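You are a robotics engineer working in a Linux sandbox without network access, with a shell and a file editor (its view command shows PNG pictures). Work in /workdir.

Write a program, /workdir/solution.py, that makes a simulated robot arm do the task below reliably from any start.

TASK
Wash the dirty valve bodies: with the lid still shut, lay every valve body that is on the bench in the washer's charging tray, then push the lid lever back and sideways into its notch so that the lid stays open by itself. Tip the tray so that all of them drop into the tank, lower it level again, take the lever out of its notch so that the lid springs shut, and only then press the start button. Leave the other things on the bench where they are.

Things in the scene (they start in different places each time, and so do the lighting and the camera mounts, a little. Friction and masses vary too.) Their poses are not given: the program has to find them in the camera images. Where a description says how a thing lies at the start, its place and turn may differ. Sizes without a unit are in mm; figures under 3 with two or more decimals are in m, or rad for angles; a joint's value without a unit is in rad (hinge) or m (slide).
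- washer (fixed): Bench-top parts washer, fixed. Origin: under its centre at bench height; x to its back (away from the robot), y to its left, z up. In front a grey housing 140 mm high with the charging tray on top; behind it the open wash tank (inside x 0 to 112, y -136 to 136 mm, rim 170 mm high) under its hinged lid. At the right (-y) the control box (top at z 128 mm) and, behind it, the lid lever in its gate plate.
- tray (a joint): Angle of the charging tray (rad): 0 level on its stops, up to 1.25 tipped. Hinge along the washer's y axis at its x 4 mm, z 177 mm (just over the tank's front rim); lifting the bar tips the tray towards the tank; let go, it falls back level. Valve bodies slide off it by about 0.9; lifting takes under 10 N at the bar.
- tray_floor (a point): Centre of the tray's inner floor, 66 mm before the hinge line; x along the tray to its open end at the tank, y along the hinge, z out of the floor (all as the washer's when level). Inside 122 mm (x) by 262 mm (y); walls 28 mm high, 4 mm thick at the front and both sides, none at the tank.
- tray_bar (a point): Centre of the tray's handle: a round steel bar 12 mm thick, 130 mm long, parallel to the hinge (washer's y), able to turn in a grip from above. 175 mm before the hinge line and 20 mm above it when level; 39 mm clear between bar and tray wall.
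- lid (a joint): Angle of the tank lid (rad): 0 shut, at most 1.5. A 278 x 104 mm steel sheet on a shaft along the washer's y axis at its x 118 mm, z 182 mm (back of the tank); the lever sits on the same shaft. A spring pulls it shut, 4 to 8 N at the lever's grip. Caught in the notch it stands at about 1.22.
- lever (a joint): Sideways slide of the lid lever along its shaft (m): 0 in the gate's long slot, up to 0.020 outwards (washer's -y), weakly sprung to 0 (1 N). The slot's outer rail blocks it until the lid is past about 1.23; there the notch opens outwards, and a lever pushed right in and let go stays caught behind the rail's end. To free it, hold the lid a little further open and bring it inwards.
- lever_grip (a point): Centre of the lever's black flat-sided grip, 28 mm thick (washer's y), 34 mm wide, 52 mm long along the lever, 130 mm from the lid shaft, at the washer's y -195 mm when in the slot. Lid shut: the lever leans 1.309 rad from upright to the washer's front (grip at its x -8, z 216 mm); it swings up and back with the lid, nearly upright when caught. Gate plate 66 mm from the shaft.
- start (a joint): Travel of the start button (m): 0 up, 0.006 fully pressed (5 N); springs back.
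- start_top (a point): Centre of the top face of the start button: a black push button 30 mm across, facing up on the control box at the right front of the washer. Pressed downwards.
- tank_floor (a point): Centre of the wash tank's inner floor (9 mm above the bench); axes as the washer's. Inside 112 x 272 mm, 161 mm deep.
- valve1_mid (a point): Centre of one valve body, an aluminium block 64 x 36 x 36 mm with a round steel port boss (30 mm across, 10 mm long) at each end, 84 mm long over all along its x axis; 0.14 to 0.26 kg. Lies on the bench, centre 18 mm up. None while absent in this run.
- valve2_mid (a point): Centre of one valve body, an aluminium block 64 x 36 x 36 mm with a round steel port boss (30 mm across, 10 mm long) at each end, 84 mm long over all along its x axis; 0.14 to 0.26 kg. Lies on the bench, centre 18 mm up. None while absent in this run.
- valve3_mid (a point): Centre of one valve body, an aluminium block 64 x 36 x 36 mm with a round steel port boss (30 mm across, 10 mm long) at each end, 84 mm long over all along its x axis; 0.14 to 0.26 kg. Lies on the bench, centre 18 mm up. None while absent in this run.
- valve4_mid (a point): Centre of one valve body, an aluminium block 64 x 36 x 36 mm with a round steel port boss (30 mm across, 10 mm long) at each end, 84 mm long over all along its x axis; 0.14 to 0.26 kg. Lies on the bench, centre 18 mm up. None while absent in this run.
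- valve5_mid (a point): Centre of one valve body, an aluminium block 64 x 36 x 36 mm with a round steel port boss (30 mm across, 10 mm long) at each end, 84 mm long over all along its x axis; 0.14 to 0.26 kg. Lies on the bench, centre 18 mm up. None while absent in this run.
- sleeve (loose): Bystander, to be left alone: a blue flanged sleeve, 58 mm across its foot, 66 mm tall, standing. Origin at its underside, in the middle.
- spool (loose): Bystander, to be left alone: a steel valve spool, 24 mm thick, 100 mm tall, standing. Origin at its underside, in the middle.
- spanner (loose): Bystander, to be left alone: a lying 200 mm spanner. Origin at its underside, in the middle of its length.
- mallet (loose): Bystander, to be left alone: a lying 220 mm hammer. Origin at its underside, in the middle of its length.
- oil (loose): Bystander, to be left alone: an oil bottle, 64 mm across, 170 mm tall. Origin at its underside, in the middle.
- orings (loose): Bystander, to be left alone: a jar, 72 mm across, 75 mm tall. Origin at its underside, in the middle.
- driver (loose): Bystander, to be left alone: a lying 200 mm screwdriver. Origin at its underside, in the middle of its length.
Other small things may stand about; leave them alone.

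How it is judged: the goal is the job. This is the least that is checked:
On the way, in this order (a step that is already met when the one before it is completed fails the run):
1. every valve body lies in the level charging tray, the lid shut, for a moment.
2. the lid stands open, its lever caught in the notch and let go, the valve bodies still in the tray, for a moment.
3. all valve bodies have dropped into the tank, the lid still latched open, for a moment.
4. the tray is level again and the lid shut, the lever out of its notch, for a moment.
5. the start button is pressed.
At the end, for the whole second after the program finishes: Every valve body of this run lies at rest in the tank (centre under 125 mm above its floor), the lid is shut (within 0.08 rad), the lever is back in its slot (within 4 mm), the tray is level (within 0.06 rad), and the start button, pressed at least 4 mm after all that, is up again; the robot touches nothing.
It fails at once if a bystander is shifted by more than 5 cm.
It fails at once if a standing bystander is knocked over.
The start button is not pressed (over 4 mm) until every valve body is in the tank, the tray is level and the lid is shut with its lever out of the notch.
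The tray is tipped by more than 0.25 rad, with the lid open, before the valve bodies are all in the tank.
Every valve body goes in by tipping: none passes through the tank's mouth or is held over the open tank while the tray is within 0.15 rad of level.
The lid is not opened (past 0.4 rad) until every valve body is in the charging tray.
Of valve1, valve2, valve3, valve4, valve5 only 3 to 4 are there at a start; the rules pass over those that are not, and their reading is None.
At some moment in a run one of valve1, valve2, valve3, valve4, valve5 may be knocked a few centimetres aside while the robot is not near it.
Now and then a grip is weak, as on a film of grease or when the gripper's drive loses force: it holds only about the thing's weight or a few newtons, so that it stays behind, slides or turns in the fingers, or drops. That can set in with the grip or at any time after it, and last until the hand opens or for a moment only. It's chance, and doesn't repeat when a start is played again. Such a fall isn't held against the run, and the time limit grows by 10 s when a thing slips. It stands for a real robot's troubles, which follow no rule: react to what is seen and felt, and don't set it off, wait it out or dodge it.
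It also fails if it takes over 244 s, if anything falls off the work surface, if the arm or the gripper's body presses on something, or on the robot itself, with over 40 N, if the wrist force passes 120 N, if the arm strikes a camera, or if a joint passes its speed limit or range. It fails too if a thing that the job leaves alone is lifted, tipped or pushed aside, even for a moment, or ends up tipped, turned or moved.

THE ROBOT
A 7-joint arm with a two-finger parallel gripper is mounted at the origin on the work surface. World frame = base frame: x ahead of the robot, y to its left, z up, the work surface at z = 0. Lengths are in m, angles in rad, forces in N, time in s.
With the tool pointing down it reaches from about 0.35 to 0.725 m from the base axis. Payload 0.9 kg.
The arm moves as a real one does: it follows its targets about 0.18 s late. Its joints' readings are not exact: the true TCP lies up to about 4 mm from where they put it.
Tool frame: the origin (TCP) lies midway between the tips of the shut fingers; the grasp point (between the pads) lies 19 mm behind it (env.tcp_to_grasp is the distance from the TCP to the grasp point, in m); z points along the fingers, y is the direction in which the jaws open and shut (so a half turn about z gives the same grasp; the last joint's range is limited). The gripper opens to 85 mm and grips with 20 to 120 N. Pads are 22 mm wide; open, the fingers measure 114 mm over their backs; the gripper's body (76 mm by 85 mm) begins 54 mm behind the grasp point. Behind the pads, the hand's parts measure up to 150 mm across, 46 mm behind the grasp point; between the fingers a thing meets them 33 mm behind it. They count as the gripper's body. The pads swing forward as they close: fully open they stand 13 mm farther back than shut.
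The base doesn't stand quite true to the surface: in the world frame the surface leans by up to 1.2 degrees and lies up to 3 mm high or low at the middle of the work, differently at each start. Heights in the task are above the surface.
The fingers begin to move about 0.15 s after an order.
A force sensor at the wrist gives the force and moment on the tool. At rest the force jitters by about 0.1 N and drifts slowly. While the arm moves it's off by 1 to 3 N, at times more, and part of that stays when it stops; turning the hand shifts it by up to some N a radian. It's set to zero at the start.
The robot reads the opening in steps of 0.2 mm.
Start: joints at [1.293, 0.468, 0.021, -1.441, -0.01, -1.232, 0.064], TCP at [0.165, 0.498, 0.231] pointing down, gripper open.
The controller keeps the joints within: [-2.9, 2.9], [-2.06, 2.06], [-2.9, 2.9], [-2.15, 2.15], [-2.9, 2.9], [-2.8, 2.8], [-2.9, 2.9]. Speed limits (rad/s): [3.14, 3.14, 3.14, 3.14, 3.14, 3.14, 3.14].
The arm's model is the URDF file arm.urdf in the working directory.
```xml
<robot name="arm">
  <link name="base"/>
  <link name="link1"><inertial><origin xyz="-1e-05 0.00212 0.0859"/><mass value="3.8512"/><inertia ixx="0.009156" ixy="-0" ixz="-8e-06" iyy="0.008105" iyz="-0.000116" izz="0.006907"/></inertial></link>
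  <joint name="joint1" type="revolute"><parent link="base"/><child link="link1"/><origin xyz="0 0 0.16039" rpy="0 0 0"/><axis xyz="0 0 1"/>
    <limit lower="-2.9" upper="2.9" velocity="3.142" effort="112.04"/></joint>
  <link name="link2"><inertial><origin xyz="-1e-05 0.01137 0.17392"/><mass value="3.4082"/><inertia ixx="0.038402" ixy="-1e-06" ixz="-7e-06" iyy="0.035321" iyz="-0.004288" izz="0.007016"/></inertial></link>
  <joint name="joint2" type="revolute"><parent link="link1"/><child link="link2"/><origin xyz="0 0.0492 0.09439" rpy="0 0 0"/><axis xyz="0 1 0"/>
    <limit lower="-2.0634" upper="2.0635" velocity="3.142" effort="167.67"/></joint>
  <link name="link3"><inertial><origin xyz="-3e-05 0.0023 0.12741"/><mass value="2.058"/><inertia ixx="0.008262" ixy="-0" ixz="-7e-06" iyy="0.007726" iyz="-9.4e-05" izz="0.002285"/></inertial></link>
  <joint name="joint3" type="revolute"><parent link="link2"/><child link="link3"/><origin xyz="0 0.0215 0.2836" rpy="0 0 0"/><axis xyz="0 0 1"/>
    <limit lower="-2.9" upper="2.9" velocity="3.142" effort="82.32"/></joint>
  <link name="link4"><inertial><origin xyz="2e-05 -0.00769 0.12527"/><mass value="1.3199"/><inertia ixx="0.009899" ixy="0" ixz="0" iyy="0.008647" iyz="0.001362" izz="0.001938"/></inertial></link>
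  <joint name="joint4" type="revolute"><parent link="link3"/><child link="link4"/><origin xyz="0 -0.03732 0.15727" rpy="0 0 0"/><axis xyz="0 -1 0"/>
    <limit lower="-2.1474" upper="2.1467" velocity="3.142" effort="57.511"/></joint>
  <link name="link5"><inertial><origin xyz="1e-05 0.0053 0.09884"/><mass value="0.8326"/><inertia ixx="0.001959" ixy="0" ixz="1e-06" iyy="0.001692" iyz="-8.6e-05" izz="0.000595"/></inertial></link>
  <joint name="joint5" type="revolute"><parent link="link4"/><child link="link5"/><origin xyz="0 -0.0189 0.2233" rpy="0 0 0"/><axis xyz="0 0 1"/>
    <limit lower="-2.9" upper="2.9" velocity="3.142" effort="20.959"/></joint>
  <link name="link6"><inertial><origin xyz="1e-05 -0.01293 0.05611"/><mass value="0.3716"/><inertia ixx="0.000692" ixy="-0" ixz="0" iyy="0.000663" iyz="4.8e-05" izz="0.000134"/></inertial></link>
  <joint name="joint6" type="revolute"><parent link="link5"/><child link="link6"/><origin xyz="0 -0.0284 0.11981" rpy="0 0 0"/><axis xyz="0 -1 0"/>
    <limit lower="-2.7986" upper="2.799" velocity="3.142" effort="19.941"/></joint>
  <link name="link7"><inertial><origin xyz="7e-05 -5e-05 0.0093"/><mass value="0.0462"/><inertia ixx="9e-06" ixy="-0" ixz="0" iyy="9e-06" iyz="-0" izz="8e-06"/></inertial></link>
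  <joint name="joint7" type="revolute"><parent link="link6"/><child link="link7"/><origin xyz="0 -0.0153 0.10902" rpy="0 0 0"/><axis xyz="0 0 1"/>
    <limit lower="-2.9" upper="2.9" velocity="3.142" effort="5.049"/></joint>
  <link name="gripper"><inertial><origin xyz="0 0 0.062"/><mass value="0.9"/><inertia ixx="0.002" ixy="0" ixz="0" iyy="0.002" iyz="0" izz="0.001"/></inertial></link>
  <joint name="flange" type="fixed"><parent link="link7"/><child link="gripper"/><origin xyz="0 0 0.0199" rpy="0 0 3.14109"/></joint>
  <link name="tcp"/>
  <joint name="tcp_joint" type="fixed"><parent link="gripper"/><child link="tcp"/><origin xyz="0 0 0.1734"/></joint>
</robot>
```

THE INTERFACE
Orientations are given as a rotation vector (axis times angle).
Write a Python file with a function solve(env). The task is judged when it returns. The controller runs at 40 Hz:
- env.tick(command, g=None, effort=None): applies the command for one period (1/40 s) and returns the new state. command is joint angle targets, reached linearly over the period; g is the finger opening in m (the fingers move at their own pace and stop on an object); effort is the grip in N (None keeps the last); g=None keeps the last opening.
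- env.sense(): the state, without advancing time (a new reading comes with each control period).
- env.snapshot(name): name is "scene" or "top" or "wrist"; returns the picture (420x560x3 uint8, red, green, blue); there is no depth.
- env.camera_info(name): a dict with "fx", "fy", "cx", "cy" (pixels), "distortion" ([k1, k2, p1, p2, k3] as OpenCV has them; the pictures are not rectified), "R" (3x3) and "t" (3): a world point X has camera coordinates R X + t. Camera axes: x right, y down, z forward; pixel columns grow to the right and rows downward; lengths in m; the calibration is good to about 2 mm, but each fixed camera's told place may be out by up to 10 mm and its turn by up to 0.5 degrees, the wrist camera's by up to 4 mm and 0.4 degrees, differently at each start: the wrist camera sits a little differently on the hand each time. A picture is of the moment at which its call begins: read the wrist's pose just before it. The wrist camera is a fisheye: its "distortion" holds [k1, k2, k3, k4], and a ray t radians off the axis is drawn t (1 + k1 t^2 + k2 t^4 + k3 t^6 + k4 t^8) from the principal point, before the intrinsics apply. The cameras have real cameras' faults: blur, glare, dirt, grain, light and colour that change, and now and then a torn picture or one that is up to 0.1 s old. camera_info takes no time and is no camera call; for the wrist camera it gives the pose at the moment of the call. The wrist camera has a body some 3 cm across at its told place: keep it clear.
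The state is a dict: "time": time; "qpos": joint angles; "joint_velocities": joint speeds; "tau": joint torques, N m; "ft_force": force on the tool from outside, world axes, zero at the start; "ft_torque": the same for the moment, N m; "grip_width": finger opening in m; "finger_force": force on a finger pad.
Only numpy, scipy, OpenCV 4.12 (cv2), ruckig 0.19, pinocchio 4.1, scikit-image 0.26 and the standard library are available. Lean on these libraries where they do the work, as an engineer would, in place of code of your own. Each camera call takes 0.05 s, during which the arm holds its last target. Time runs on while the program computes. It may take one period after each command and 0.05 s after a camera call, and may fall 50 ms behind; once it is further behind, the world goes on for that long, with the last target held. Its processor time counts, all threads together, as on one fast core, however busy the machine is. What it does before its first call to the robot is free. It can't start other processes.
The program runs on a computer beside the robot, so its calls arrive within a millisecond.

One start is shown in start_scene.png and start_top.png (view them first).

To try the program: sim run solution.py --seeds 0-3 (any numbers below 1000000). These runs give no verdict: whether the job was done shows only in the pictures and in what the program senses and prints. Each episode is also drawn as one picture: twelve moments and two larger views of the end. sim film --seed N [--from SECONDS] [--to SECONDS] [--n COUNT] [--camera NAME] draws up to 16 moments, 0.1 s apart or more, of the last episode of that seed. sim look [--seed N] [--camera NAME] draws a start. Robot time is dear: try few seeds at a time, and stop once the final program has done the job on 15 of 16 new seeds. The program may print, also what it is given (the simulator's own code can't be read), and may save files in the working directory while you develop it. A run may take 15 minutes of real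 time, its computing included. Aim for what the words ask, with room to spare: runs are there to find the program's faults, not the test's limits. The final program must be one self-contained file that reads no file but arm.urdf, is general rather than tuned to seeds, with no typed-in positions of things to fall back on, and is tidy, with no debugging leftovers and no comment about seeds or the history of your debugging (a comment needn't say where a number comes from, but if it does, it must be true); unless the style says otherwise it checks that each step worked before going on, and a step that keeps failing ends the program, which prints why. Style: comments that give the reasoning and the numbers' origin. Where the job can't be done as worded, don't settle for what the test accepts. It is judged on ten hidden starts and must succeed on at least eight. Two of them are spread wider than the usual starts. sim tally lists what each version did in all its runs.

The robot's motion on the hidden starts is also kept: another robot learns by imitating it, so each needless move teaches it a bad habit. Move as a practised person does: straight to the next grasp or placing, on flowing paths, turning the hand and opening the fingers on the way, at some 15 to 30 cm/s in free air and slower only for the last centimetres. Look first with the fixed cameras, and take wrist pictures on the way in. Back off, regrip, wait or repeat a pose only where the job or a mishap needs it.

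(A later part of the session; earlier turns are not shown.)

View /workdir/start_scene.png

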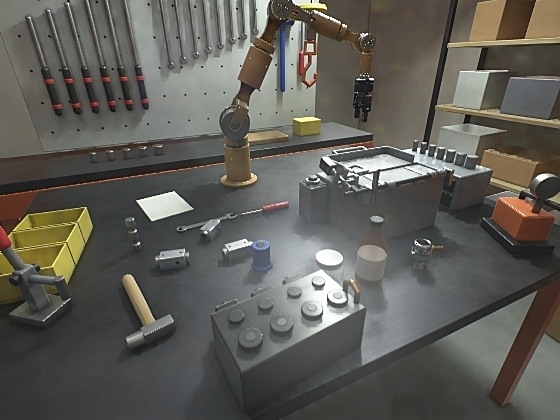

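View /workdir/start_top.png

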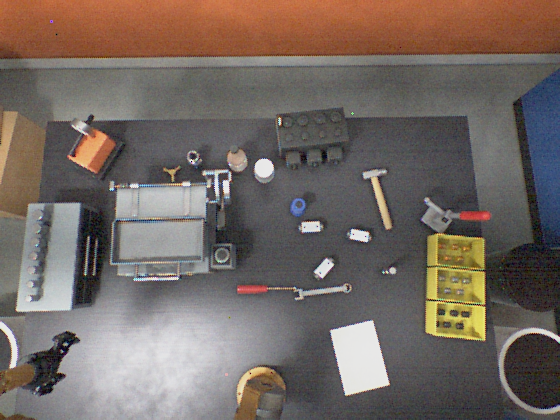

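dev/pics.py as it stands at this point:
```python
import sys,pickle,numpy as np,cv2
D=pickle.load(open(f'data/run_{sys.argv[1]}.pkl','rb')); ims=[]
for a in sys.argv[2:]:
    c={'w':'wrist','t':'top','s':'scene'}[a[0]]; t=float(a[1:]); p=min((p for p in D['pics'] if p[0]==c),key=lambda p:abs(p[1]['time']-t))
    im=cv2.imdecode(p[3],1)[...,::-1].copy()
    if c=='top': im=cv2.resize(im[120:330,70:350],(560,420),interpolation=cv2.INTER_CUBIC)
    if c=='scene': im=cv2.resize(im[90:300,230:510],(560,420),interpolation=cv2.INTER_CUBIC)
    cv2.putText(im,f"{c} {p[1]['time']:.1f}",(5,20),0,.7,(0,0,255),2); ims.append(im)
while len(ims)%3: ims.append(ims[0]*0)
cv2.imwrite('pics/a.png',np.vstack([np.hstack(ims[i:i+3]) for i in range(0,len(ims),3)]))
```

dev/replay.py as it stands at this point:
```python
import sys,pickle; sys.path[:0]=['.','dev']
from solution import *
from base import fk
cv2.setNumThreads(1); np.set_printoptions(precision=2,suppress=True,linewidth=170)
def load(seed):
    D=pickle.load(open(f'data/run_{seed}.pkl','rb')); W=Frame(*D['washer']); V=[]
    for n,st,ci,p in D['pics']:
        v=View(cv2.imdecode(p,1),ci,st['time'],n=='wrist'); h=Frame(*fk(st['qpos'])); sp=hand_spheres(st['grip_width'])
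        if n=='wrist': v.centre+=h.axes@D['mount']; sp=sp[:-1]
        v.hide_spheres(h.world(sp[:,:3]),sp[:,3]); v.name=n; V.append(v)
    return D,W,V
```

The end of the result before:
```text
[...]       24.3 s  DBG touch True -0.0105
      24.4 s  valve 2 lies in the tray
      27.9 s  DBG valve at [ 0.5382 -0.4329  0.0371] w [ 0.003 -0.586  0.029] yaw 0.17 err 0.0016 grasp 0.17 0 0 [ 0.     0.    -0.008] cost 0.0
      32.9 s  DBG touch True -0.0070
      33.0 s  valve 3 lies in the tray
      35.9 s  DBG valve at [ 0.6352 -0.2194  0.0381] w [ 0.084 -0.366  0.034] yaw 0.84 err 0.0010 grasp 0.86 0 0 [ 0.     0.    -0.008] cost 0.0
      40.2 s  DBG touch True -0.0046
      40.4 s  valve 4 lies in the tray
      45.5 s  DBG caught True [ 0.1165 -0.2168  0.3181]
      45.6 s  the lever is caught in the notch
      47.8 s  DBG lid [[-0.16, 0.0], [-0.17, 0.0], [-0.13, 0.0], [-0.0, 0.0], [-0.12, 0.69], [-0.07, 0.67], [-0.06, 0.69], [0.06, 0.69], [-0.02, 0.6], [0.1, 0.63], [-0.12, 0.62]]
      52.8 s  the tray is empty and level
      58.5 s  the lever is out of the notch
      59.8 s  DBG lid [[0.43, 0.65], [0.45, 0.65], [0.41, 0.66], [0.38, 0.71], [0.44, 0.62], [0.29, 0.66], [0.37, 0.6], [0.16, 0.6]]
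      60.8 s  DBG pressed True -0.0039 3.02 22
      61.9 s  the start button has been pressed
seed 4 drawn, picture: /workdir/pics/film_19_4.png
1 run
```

```bash
cd /workdir; python dev/plot.py 0 33 40 pics/b.png; python dev/pics.py 4 w3.6 w4.4 w4.8 w11.5 w12 w12.4 w12.7 w12.95 w14.5 w14.9 w18.8 w19.2;  python dev/plot.py 4 40 63 pics/c.png
```

View /workdir/pics/a.png

View /workdir/pics/b.png

View /workdir/pics/c.png

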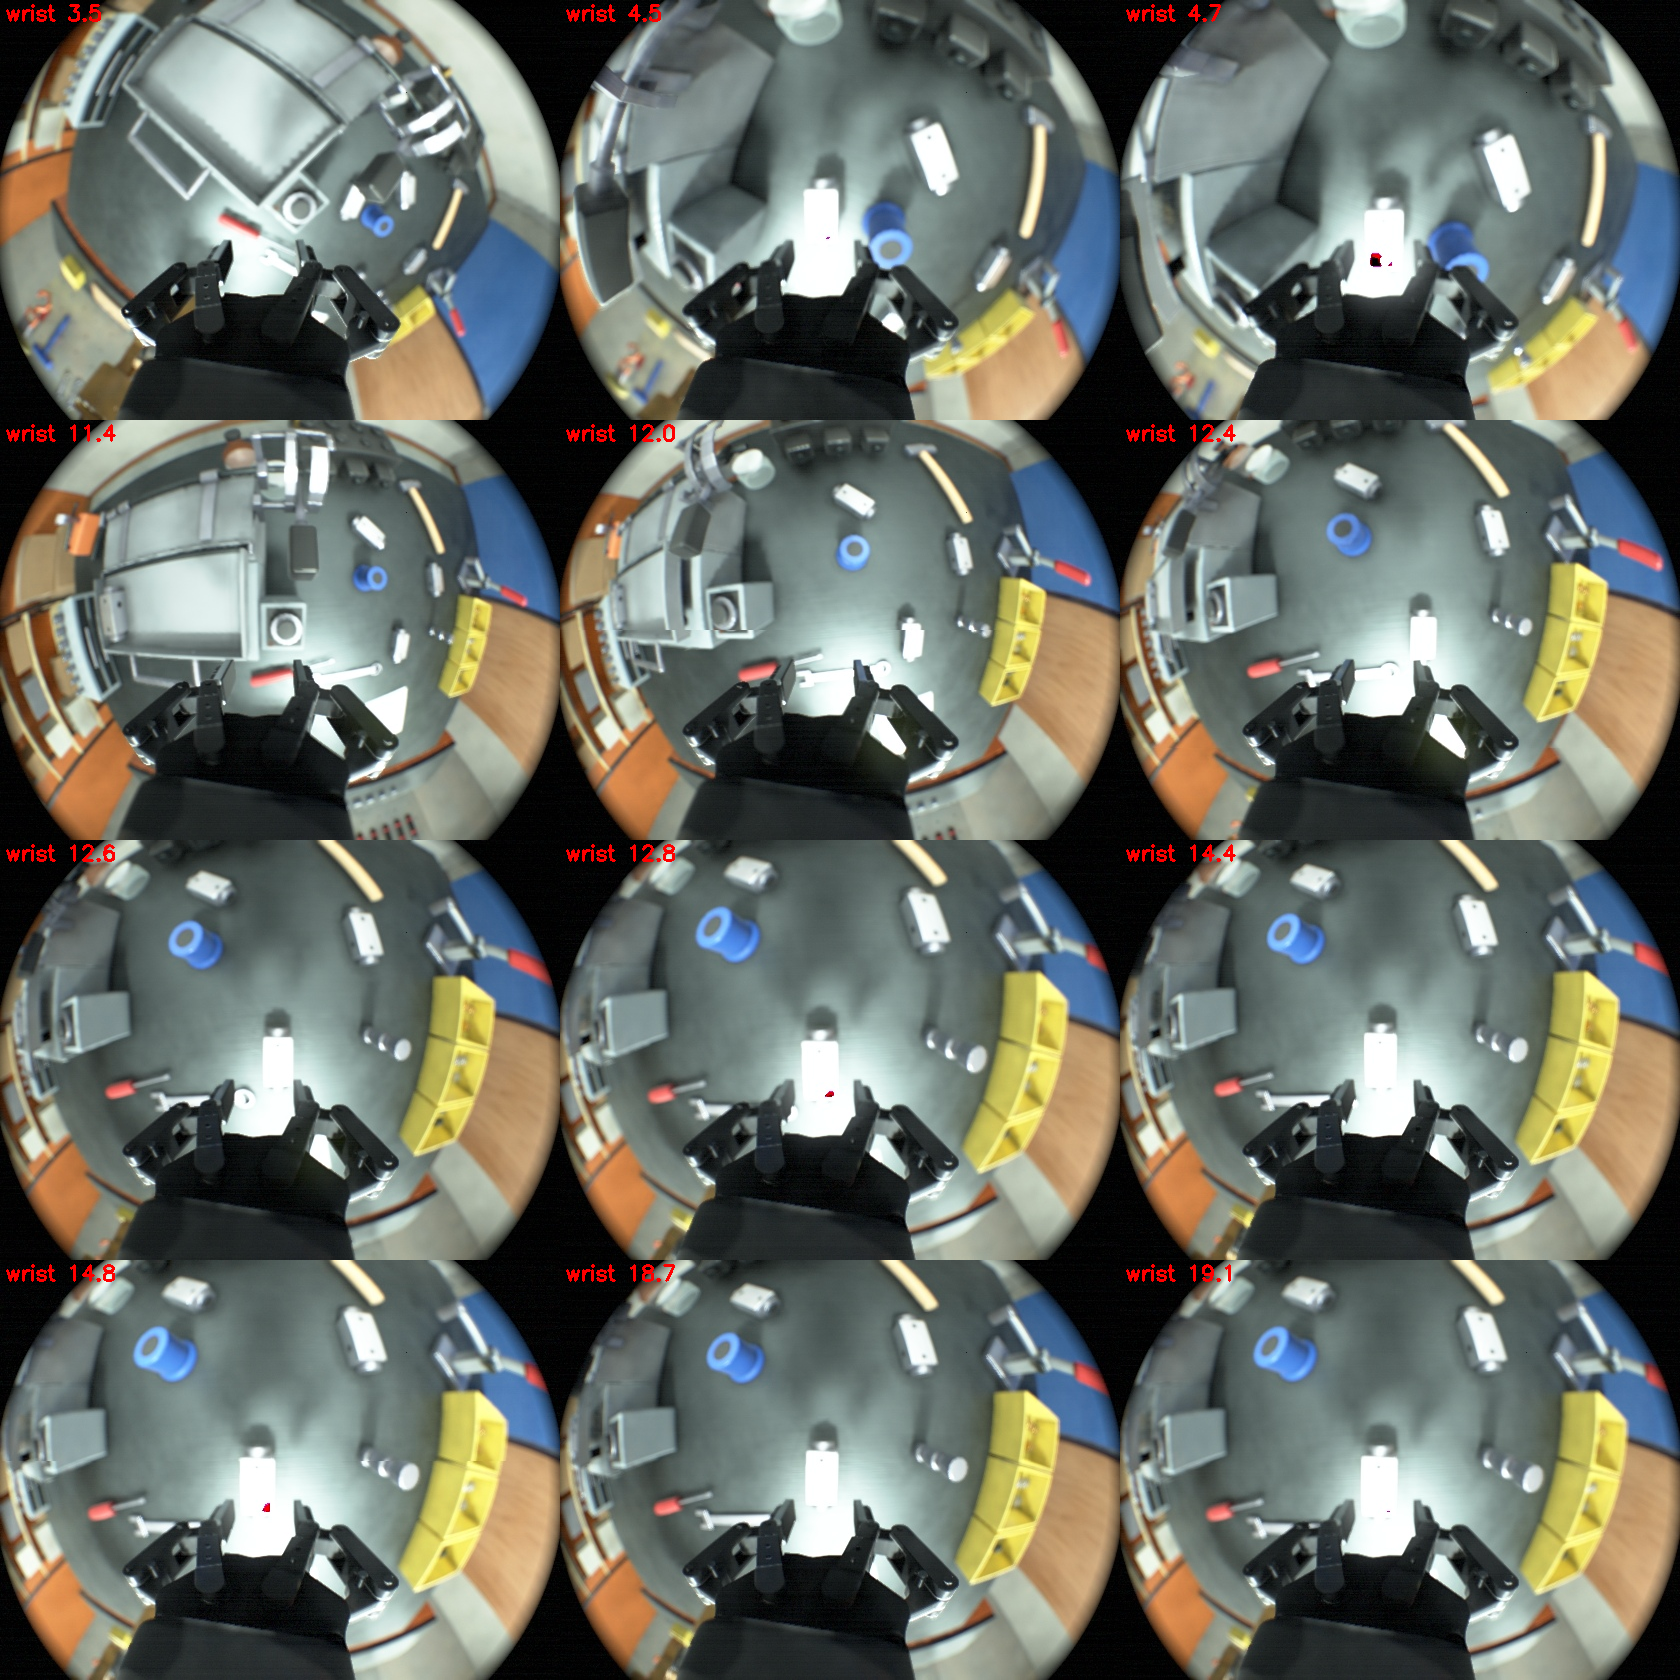

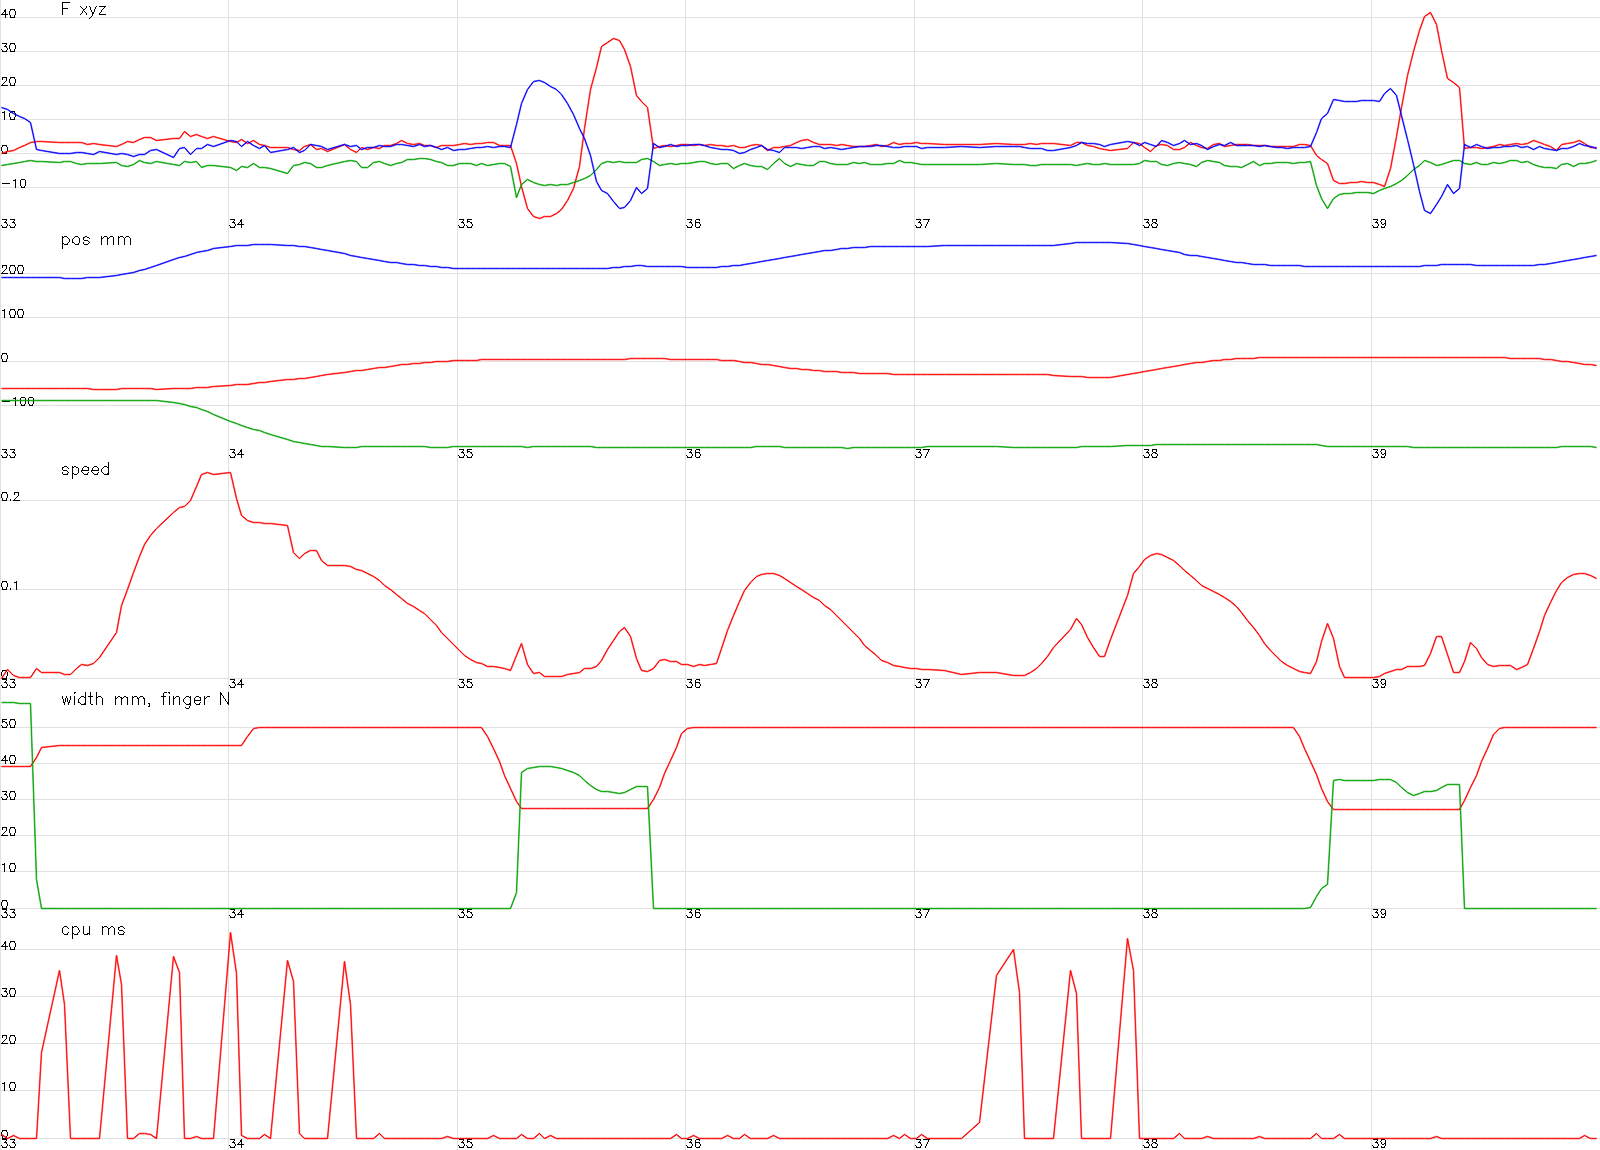

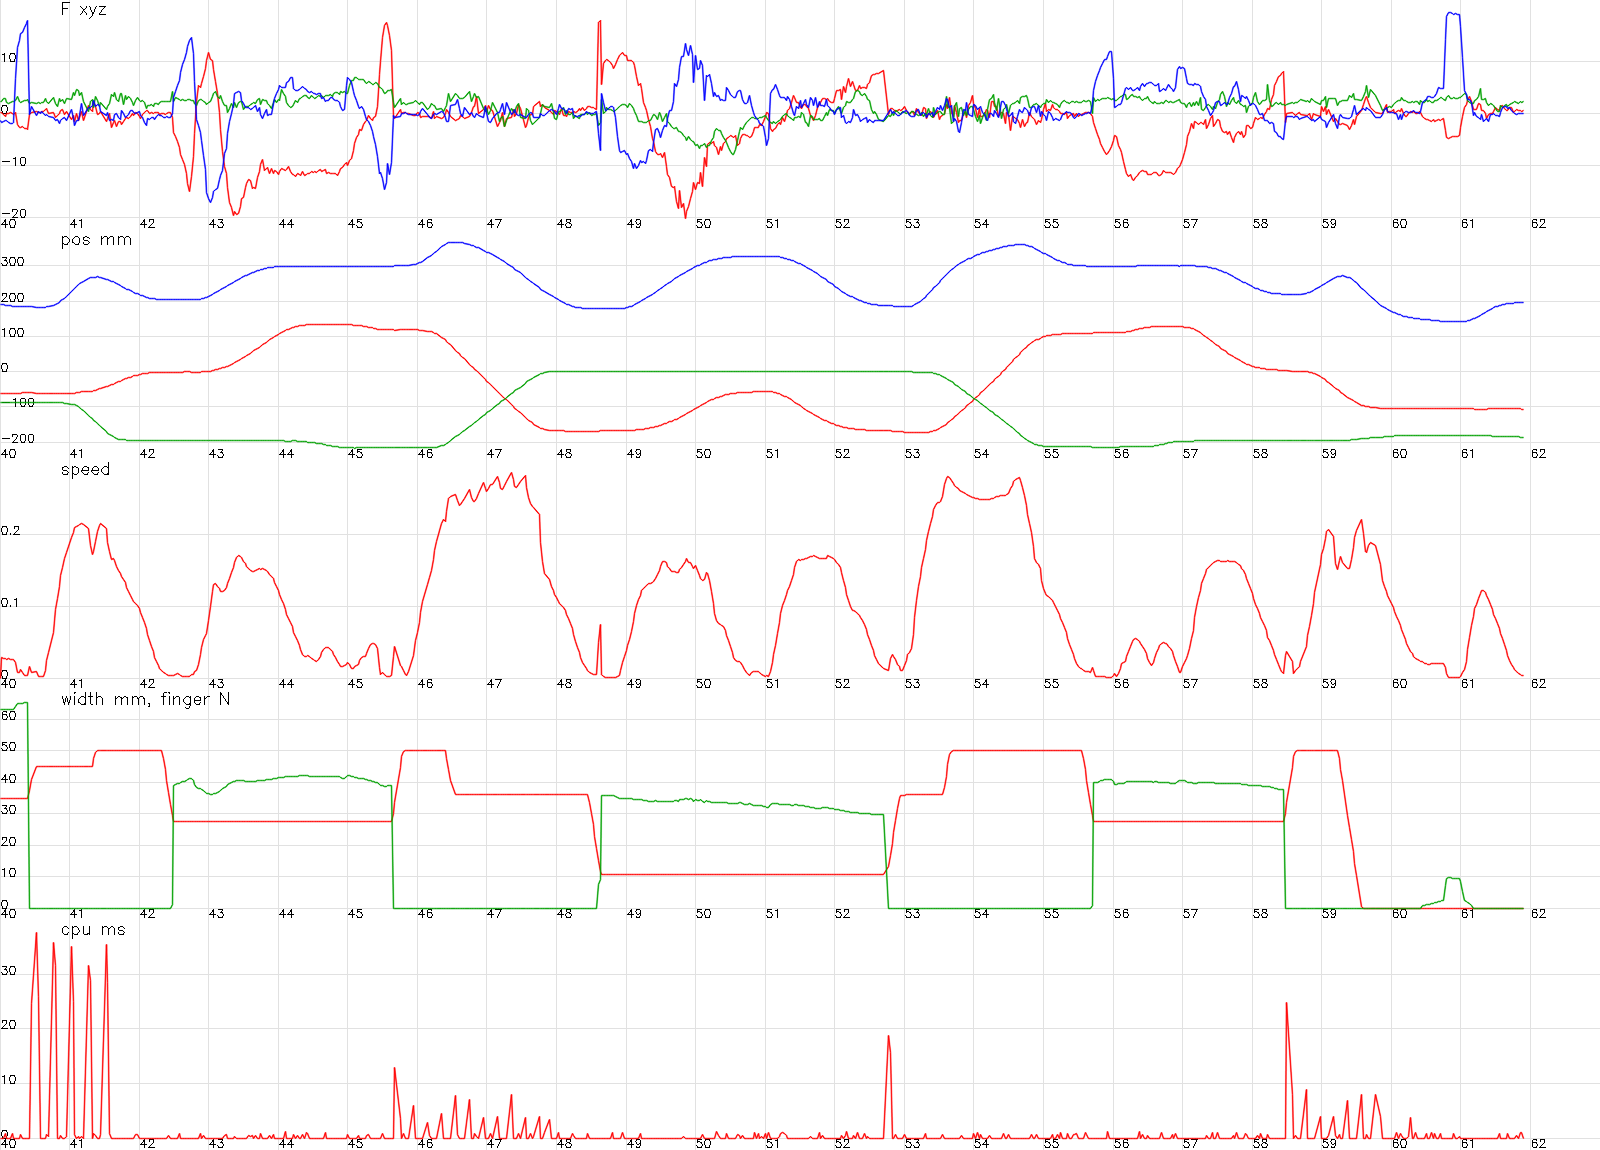

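```bash
cd /workdir; cat > dev/t9.py <<'E'
from replay import *
np.set_printoptions(precision=0)
for seed in sys.argv[1:]:
    D,W,V=load(seed); B=Bench(W); O=Obstacles(W,False); print('seed',seed); last=-1
    for v in V[2:]:
        if v.time>30: break
        c=v.clear_of(O); B.look_for_valves(v,c); B.look_for_bystanders(v,c)
        if v.time>last+(0.5 if v.time<6 else 3):
            last=v.time; out=[]
            for k in B.evidence:
                sc=B.evidence[k]/B.looks[k]; out.append(k+' '+' '.join(f'{B.cells[a][:2]*1e3}{sc[a]:.2f}' for a in peaks(sc,15,.05)[:3 if k!='sleeve' else 1]))
            print(f'{v.time:4.1f}',*out)
E
python dev/t9.py 0 4 11; python dev/plot.py 4 12 16 pics/b.png
```

View /workdir/pics/b.png

```text
seed 0
 0.2 sleeve [ 400. -537.]0.40 spool [ 418. -429.]0.41 [676. 228.]0.28 [751.  87.]0.26 jar [700. -42.]0.40 [781.  84.]0.30 [790. 222.]0.12
 1.1 sleeve [508. -69.]0.67 spool [ 412. -432.]0.54 [676. 228.]0.42 [751.  87.]0.39 jar [691. -42.]0.69 [775.  93.]0.56 [514. -27.]0.20
 1.7 sleeve [508. -69.]0.67 spool [ 412. -432.]0.46 [676. 228.]0.42 [751.  87.]0.39 jar [691. -42.]0.69 [775.  93.]0.56 [514. -27.]0.20
 2.4 sleeve [ 256. -519.]0.66 spool [ 412. -432.]0.46 [676. 228.]0.42 [748.  90.]0.39 jar [691. -42.]0.69 [775.  93.]0.55 [517. -27.]0.20
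 3.1 sleeve [508. -69.]0.66 spool [676. 228.]0.42 [ 412. -432.]0.39 [700. 159.]0.36 jar [691. -42.]0.69 [775.  93.]0.47 [ 541. -120.]0.21
 3.8 sleeve [511. -63.]0.66 spool [676. 228.]0.42 [700. 159.]0.36 [709. 207.]0.29 jar [685. -39.]0.68 [778.  90.]0.46 [769. 234.]0.17
 4.4 sleeve [ 535. -597.]0.50 spool [ 847. -111.]0.27 [ 751. -180.]0.26 [ 850. -165.]0.26 jar [685. -42.]0.70 [781.  90.]0.47 [ 595. -618.]0.17
 8.4 sleeve [517. -81.]0.47 spool [ 742. -201.]0.28 [ 298. -252.]0.27 [ 847. -111.]0.26 jar [685. -45.]0.67 [781.  90.]0.44 [ 595. -621.]0.16
11.6 sleeve [517. -81.]0.46 spool [ 742. -201.]0.28 [ 604. -558.]0.22 [ 754. -243.]0.21 jar [685. -45.]0.67 [781.  93.]0.43 [ 595. -621.]0.15
16.1 sleeve [ 535. -600.]0.49 spool [472.  30.]0.24 [ 742. -201.]0.23 [ 397. -138.]0.22 jar [685. -42.]0.60 [781.  93.]0.43 [ 598. -618.]0.16
19.3 sleeve [ 535. -600.]0.51 spool [ 397. -138.]0.24 [472.  30.]0.22 [ 742. -201.]0.22 jar [685. -42.]0.60 [781.  93.]0.42 [ 598. -618.]0.16
24.0 sleeve [508. -66.]0.52 spool [ 388. -192.]0.32 [ 376. -216.]0.30 [424.  81.]0.28 jar [685. -42.]0.53 [781.  93.]0.42 [ 598. -621.]0.18
27.1 sleeve [508. -66.]0.53 spool [ 388. -192.]0.29 [ 376. -216.]0.27 [427.  84.]0.26 jar [685. -42.]0.54 [781.  93.]0.42 [ 598. -621.]0.18
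seed 4
 0.2 sleeve [ 520. -201.]0.36 spool [ 391. -438.]0.38 [ 253. -633.]0.29 [ 259. -594.]0.28 jar [796.  36.]0.27 [ 349. -594.]0.16 [ 460. -603.]0.16
 1.0 sleeve [ 523. -198.]0.52 spool [ 379. -441.]0.45 [ 586. -573.]0.36 [805.  21.]0.36 jar [799.  39.]0.53 [ 463. -603.]0.18 [ 580. -144.]0.17
 1.6 sleeve [ 523. -198.]0.52 spool [ 379. -441.]0.38 [805.  21.]0.36 [ 838. -219.]0.35 jar [799.  39.]0.53 [ 580. -144.]0.17 [ 463. -603.]0.16
 2.2 sleeve [ 523. -198.]0.52 spool [ 379. -441.]0.36 [805.  21.]0.36 [ 838. -219.]0.35 jar [799.  39.]0.53 [ 580. -144.]0.17 [ 469. -600.]0.15
 3.0 sleeve [ 526. -198.]0.58 spool [ 379. -441.]0.36 [ 838. -219.]0.35 [301.  30.]0.34 jar [799.  39.]0.53 [511. -84.]0.24 [ 583. -141.]0.17
 4.0 sleeve [ 532. -198.]0.64 spool [790.  33.]0.35 [ 382. -441.]0.35 [766. -21.]0.33 jar [799.  39.]0.46 [ 547. -369.]0.18 [ 613. -132.]0.15
 4.7 sleeve [ 538. -204.]0.57 spool [721. -72.]0.42 [790.  33.]0.35 [766. -21.]0.33 jar [799.  39.]0.46 [712. -63.]0.21 [ 547. -138.]0.19
 8.0 sleeve [ 538. -204.]0.57 spool [721. -72.]0.42 [766. -21.]0.35 [793.  33.]0.34 jar [799.  39.]0.46 [712. -63.]0.21 [ 547. -138.]0.18
11.0 sleeve [ 532. -204.]0.53 spool [721. -72.]0.40 [745. -27.]0.37 [790.  33.]0.32 jar [802.  42.]0.54 [760. -21.]0.27 [712. -63.]0.21
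14.2 sleeve [ 529. -207.]0.56 spool [ 397. -438.]0.61 [ 598. -570.]0.34 [793.  36.]0.29 jar [802.  42.]0.45 [736. -33.]0.44 [ 601. -624.]0.22
18.5 sleeve [ 532. -603.]0.64 spool [ 397. -438.]0.74 [ 598. -570.]0.39 [ 517. -393.]0.34 jar [736. -33.]0.46 [802.  42.]0.35 [ 604. -624.]0.32
22.4 sleeve [ 532. -606.]0.65 spool [ 397. -438.]0.77 [ 598. -570.]0.40 [ 517. -393.]0.36 jar [736. -33.]0.46 [ 604. -624.]0.34 [802.  42.]0.32
25.5 sleeve [ 532. -606.]0.64 spool [ 397. -438.]0.75 [ 598. -573.]0.39 [ 517. -393.]0.35 jar [736. -33.]0.46 [799.  45.]0.35 [ 604. -624.]0.33
seed 11
 0.2 sleeve [ 391. -546.]0.10 spool [ 733. -447.]0.27 [ 706. -390.]0.23 [ 601. -567.]0.23 jar [751.  75.]0.19 [541.  12.]0.12 [ 460. -603.]0.10
 0.9 sleeve [ 514. -195.]0.43 spool [ 352. -414.]0.44 [ 598. -573.]0.42 [ 829. -108.]0.29 jar [736. -18.]0.64 [751.  75.]0.29 [781.  66.]0.26
 1.5 sleeve [ 514. -198.]0.36 spool [ 352. -414.]0.41 [ 598. -573.]0.37 [ 829. -108.]0.29 jar [736. -18.]0.64 [751.  75.]0.29 [781.  66.]0.26
 2.1 sleeve [ 514. -198.]0.43 spool [ 352. -414.]0.41 [ 598. -573.]0.32 [ 829. -108.]0.29 jar [736. -18.]0.64 [751.  75.]0.29 [781.  66.]0.26
 2.9 sleeve [ 514. -195.]0.55 spool [ 352. -414.]0.42 [ 829. -108.]0.29 [ 601. -573.]0.28 jar [736. -18.]0.64 [751.  75.]0.29 [523.  15.]0.18
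 3.5 sleeve [ 511. -192.]0.60 spool [ 352. -411.]0.46 [562.  30.]0.36 [760.  69.]0.31 jar [736. -18.]0.64 [751.  75.]0.29 [550.  33.]0.29
 4.2 sleeve [ 517. -189.]0.60 spool [ 352. -408.]0.55 [562.  30.]0.36 [ 604. -570.]0.34 jar [718. -15.]0.59 [550.  33.]0.29 [757.  69.]0.28
 4.8 sleeve [ 517. -192.]0.61 spool [ 352. -408.]0.54 [ 604. -570.]0.42 [562.  30.]0.36 jar [715. -15.]0.62 [757.  69.]0.31 [550.  33.]0.29
 5.4 sleeve [ 517. -192.]0.61 spool [ 352. -411.]0.45 [ 604. -570.]0.44 [562.  30.]0.36 jar [718. -15.]0.51 [550.  33.]0.29 [757.  69.]0.26
11.0 sleeve [ 517. -192.]0.61 spool [ 352. -411.]0.44 [ 604. -570.]0.44 [562.  30.]0.36 jar [718. -15.]0.51 [550.  33.]0.29 [757.  69.]0.26
14.2 sleeve [ 517. -192.]0.62 spool [ 352. -411.]0.47 [ 604. -570.]0.44 [ 577. -600.]0.35 jar [715. -15.]0.57 [760.  72.]0.22 [ 481. -609.]0.12
20.7 sleeve [ 517. -192.]0.62 spool [ 352. -411.]0.47 [ 604. -570.]0.46 [ 574. -606.]0.32 jar [715. -15.]0.55 [760.  72.]0.22 [556.  30.]0.12
23.8 sleeve [ 514. -189.]0.61 spool [ 352. -411.]0.46 [ 604. -570.]0.44 [ 574. -606.]0.30 jar [715. -12.]0.48 [760.  81.]0.19 [ 331. -201.]0.11
28.4 sleeve [ 514. -189.]0.61 spool [ 352. -411.]0.46 [ 604. -570.]0.44 [ 574. -606.]0.30 jar [715. -12.]0.48 [760.  81.]0.19 [ 331. -201.]0.11
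```

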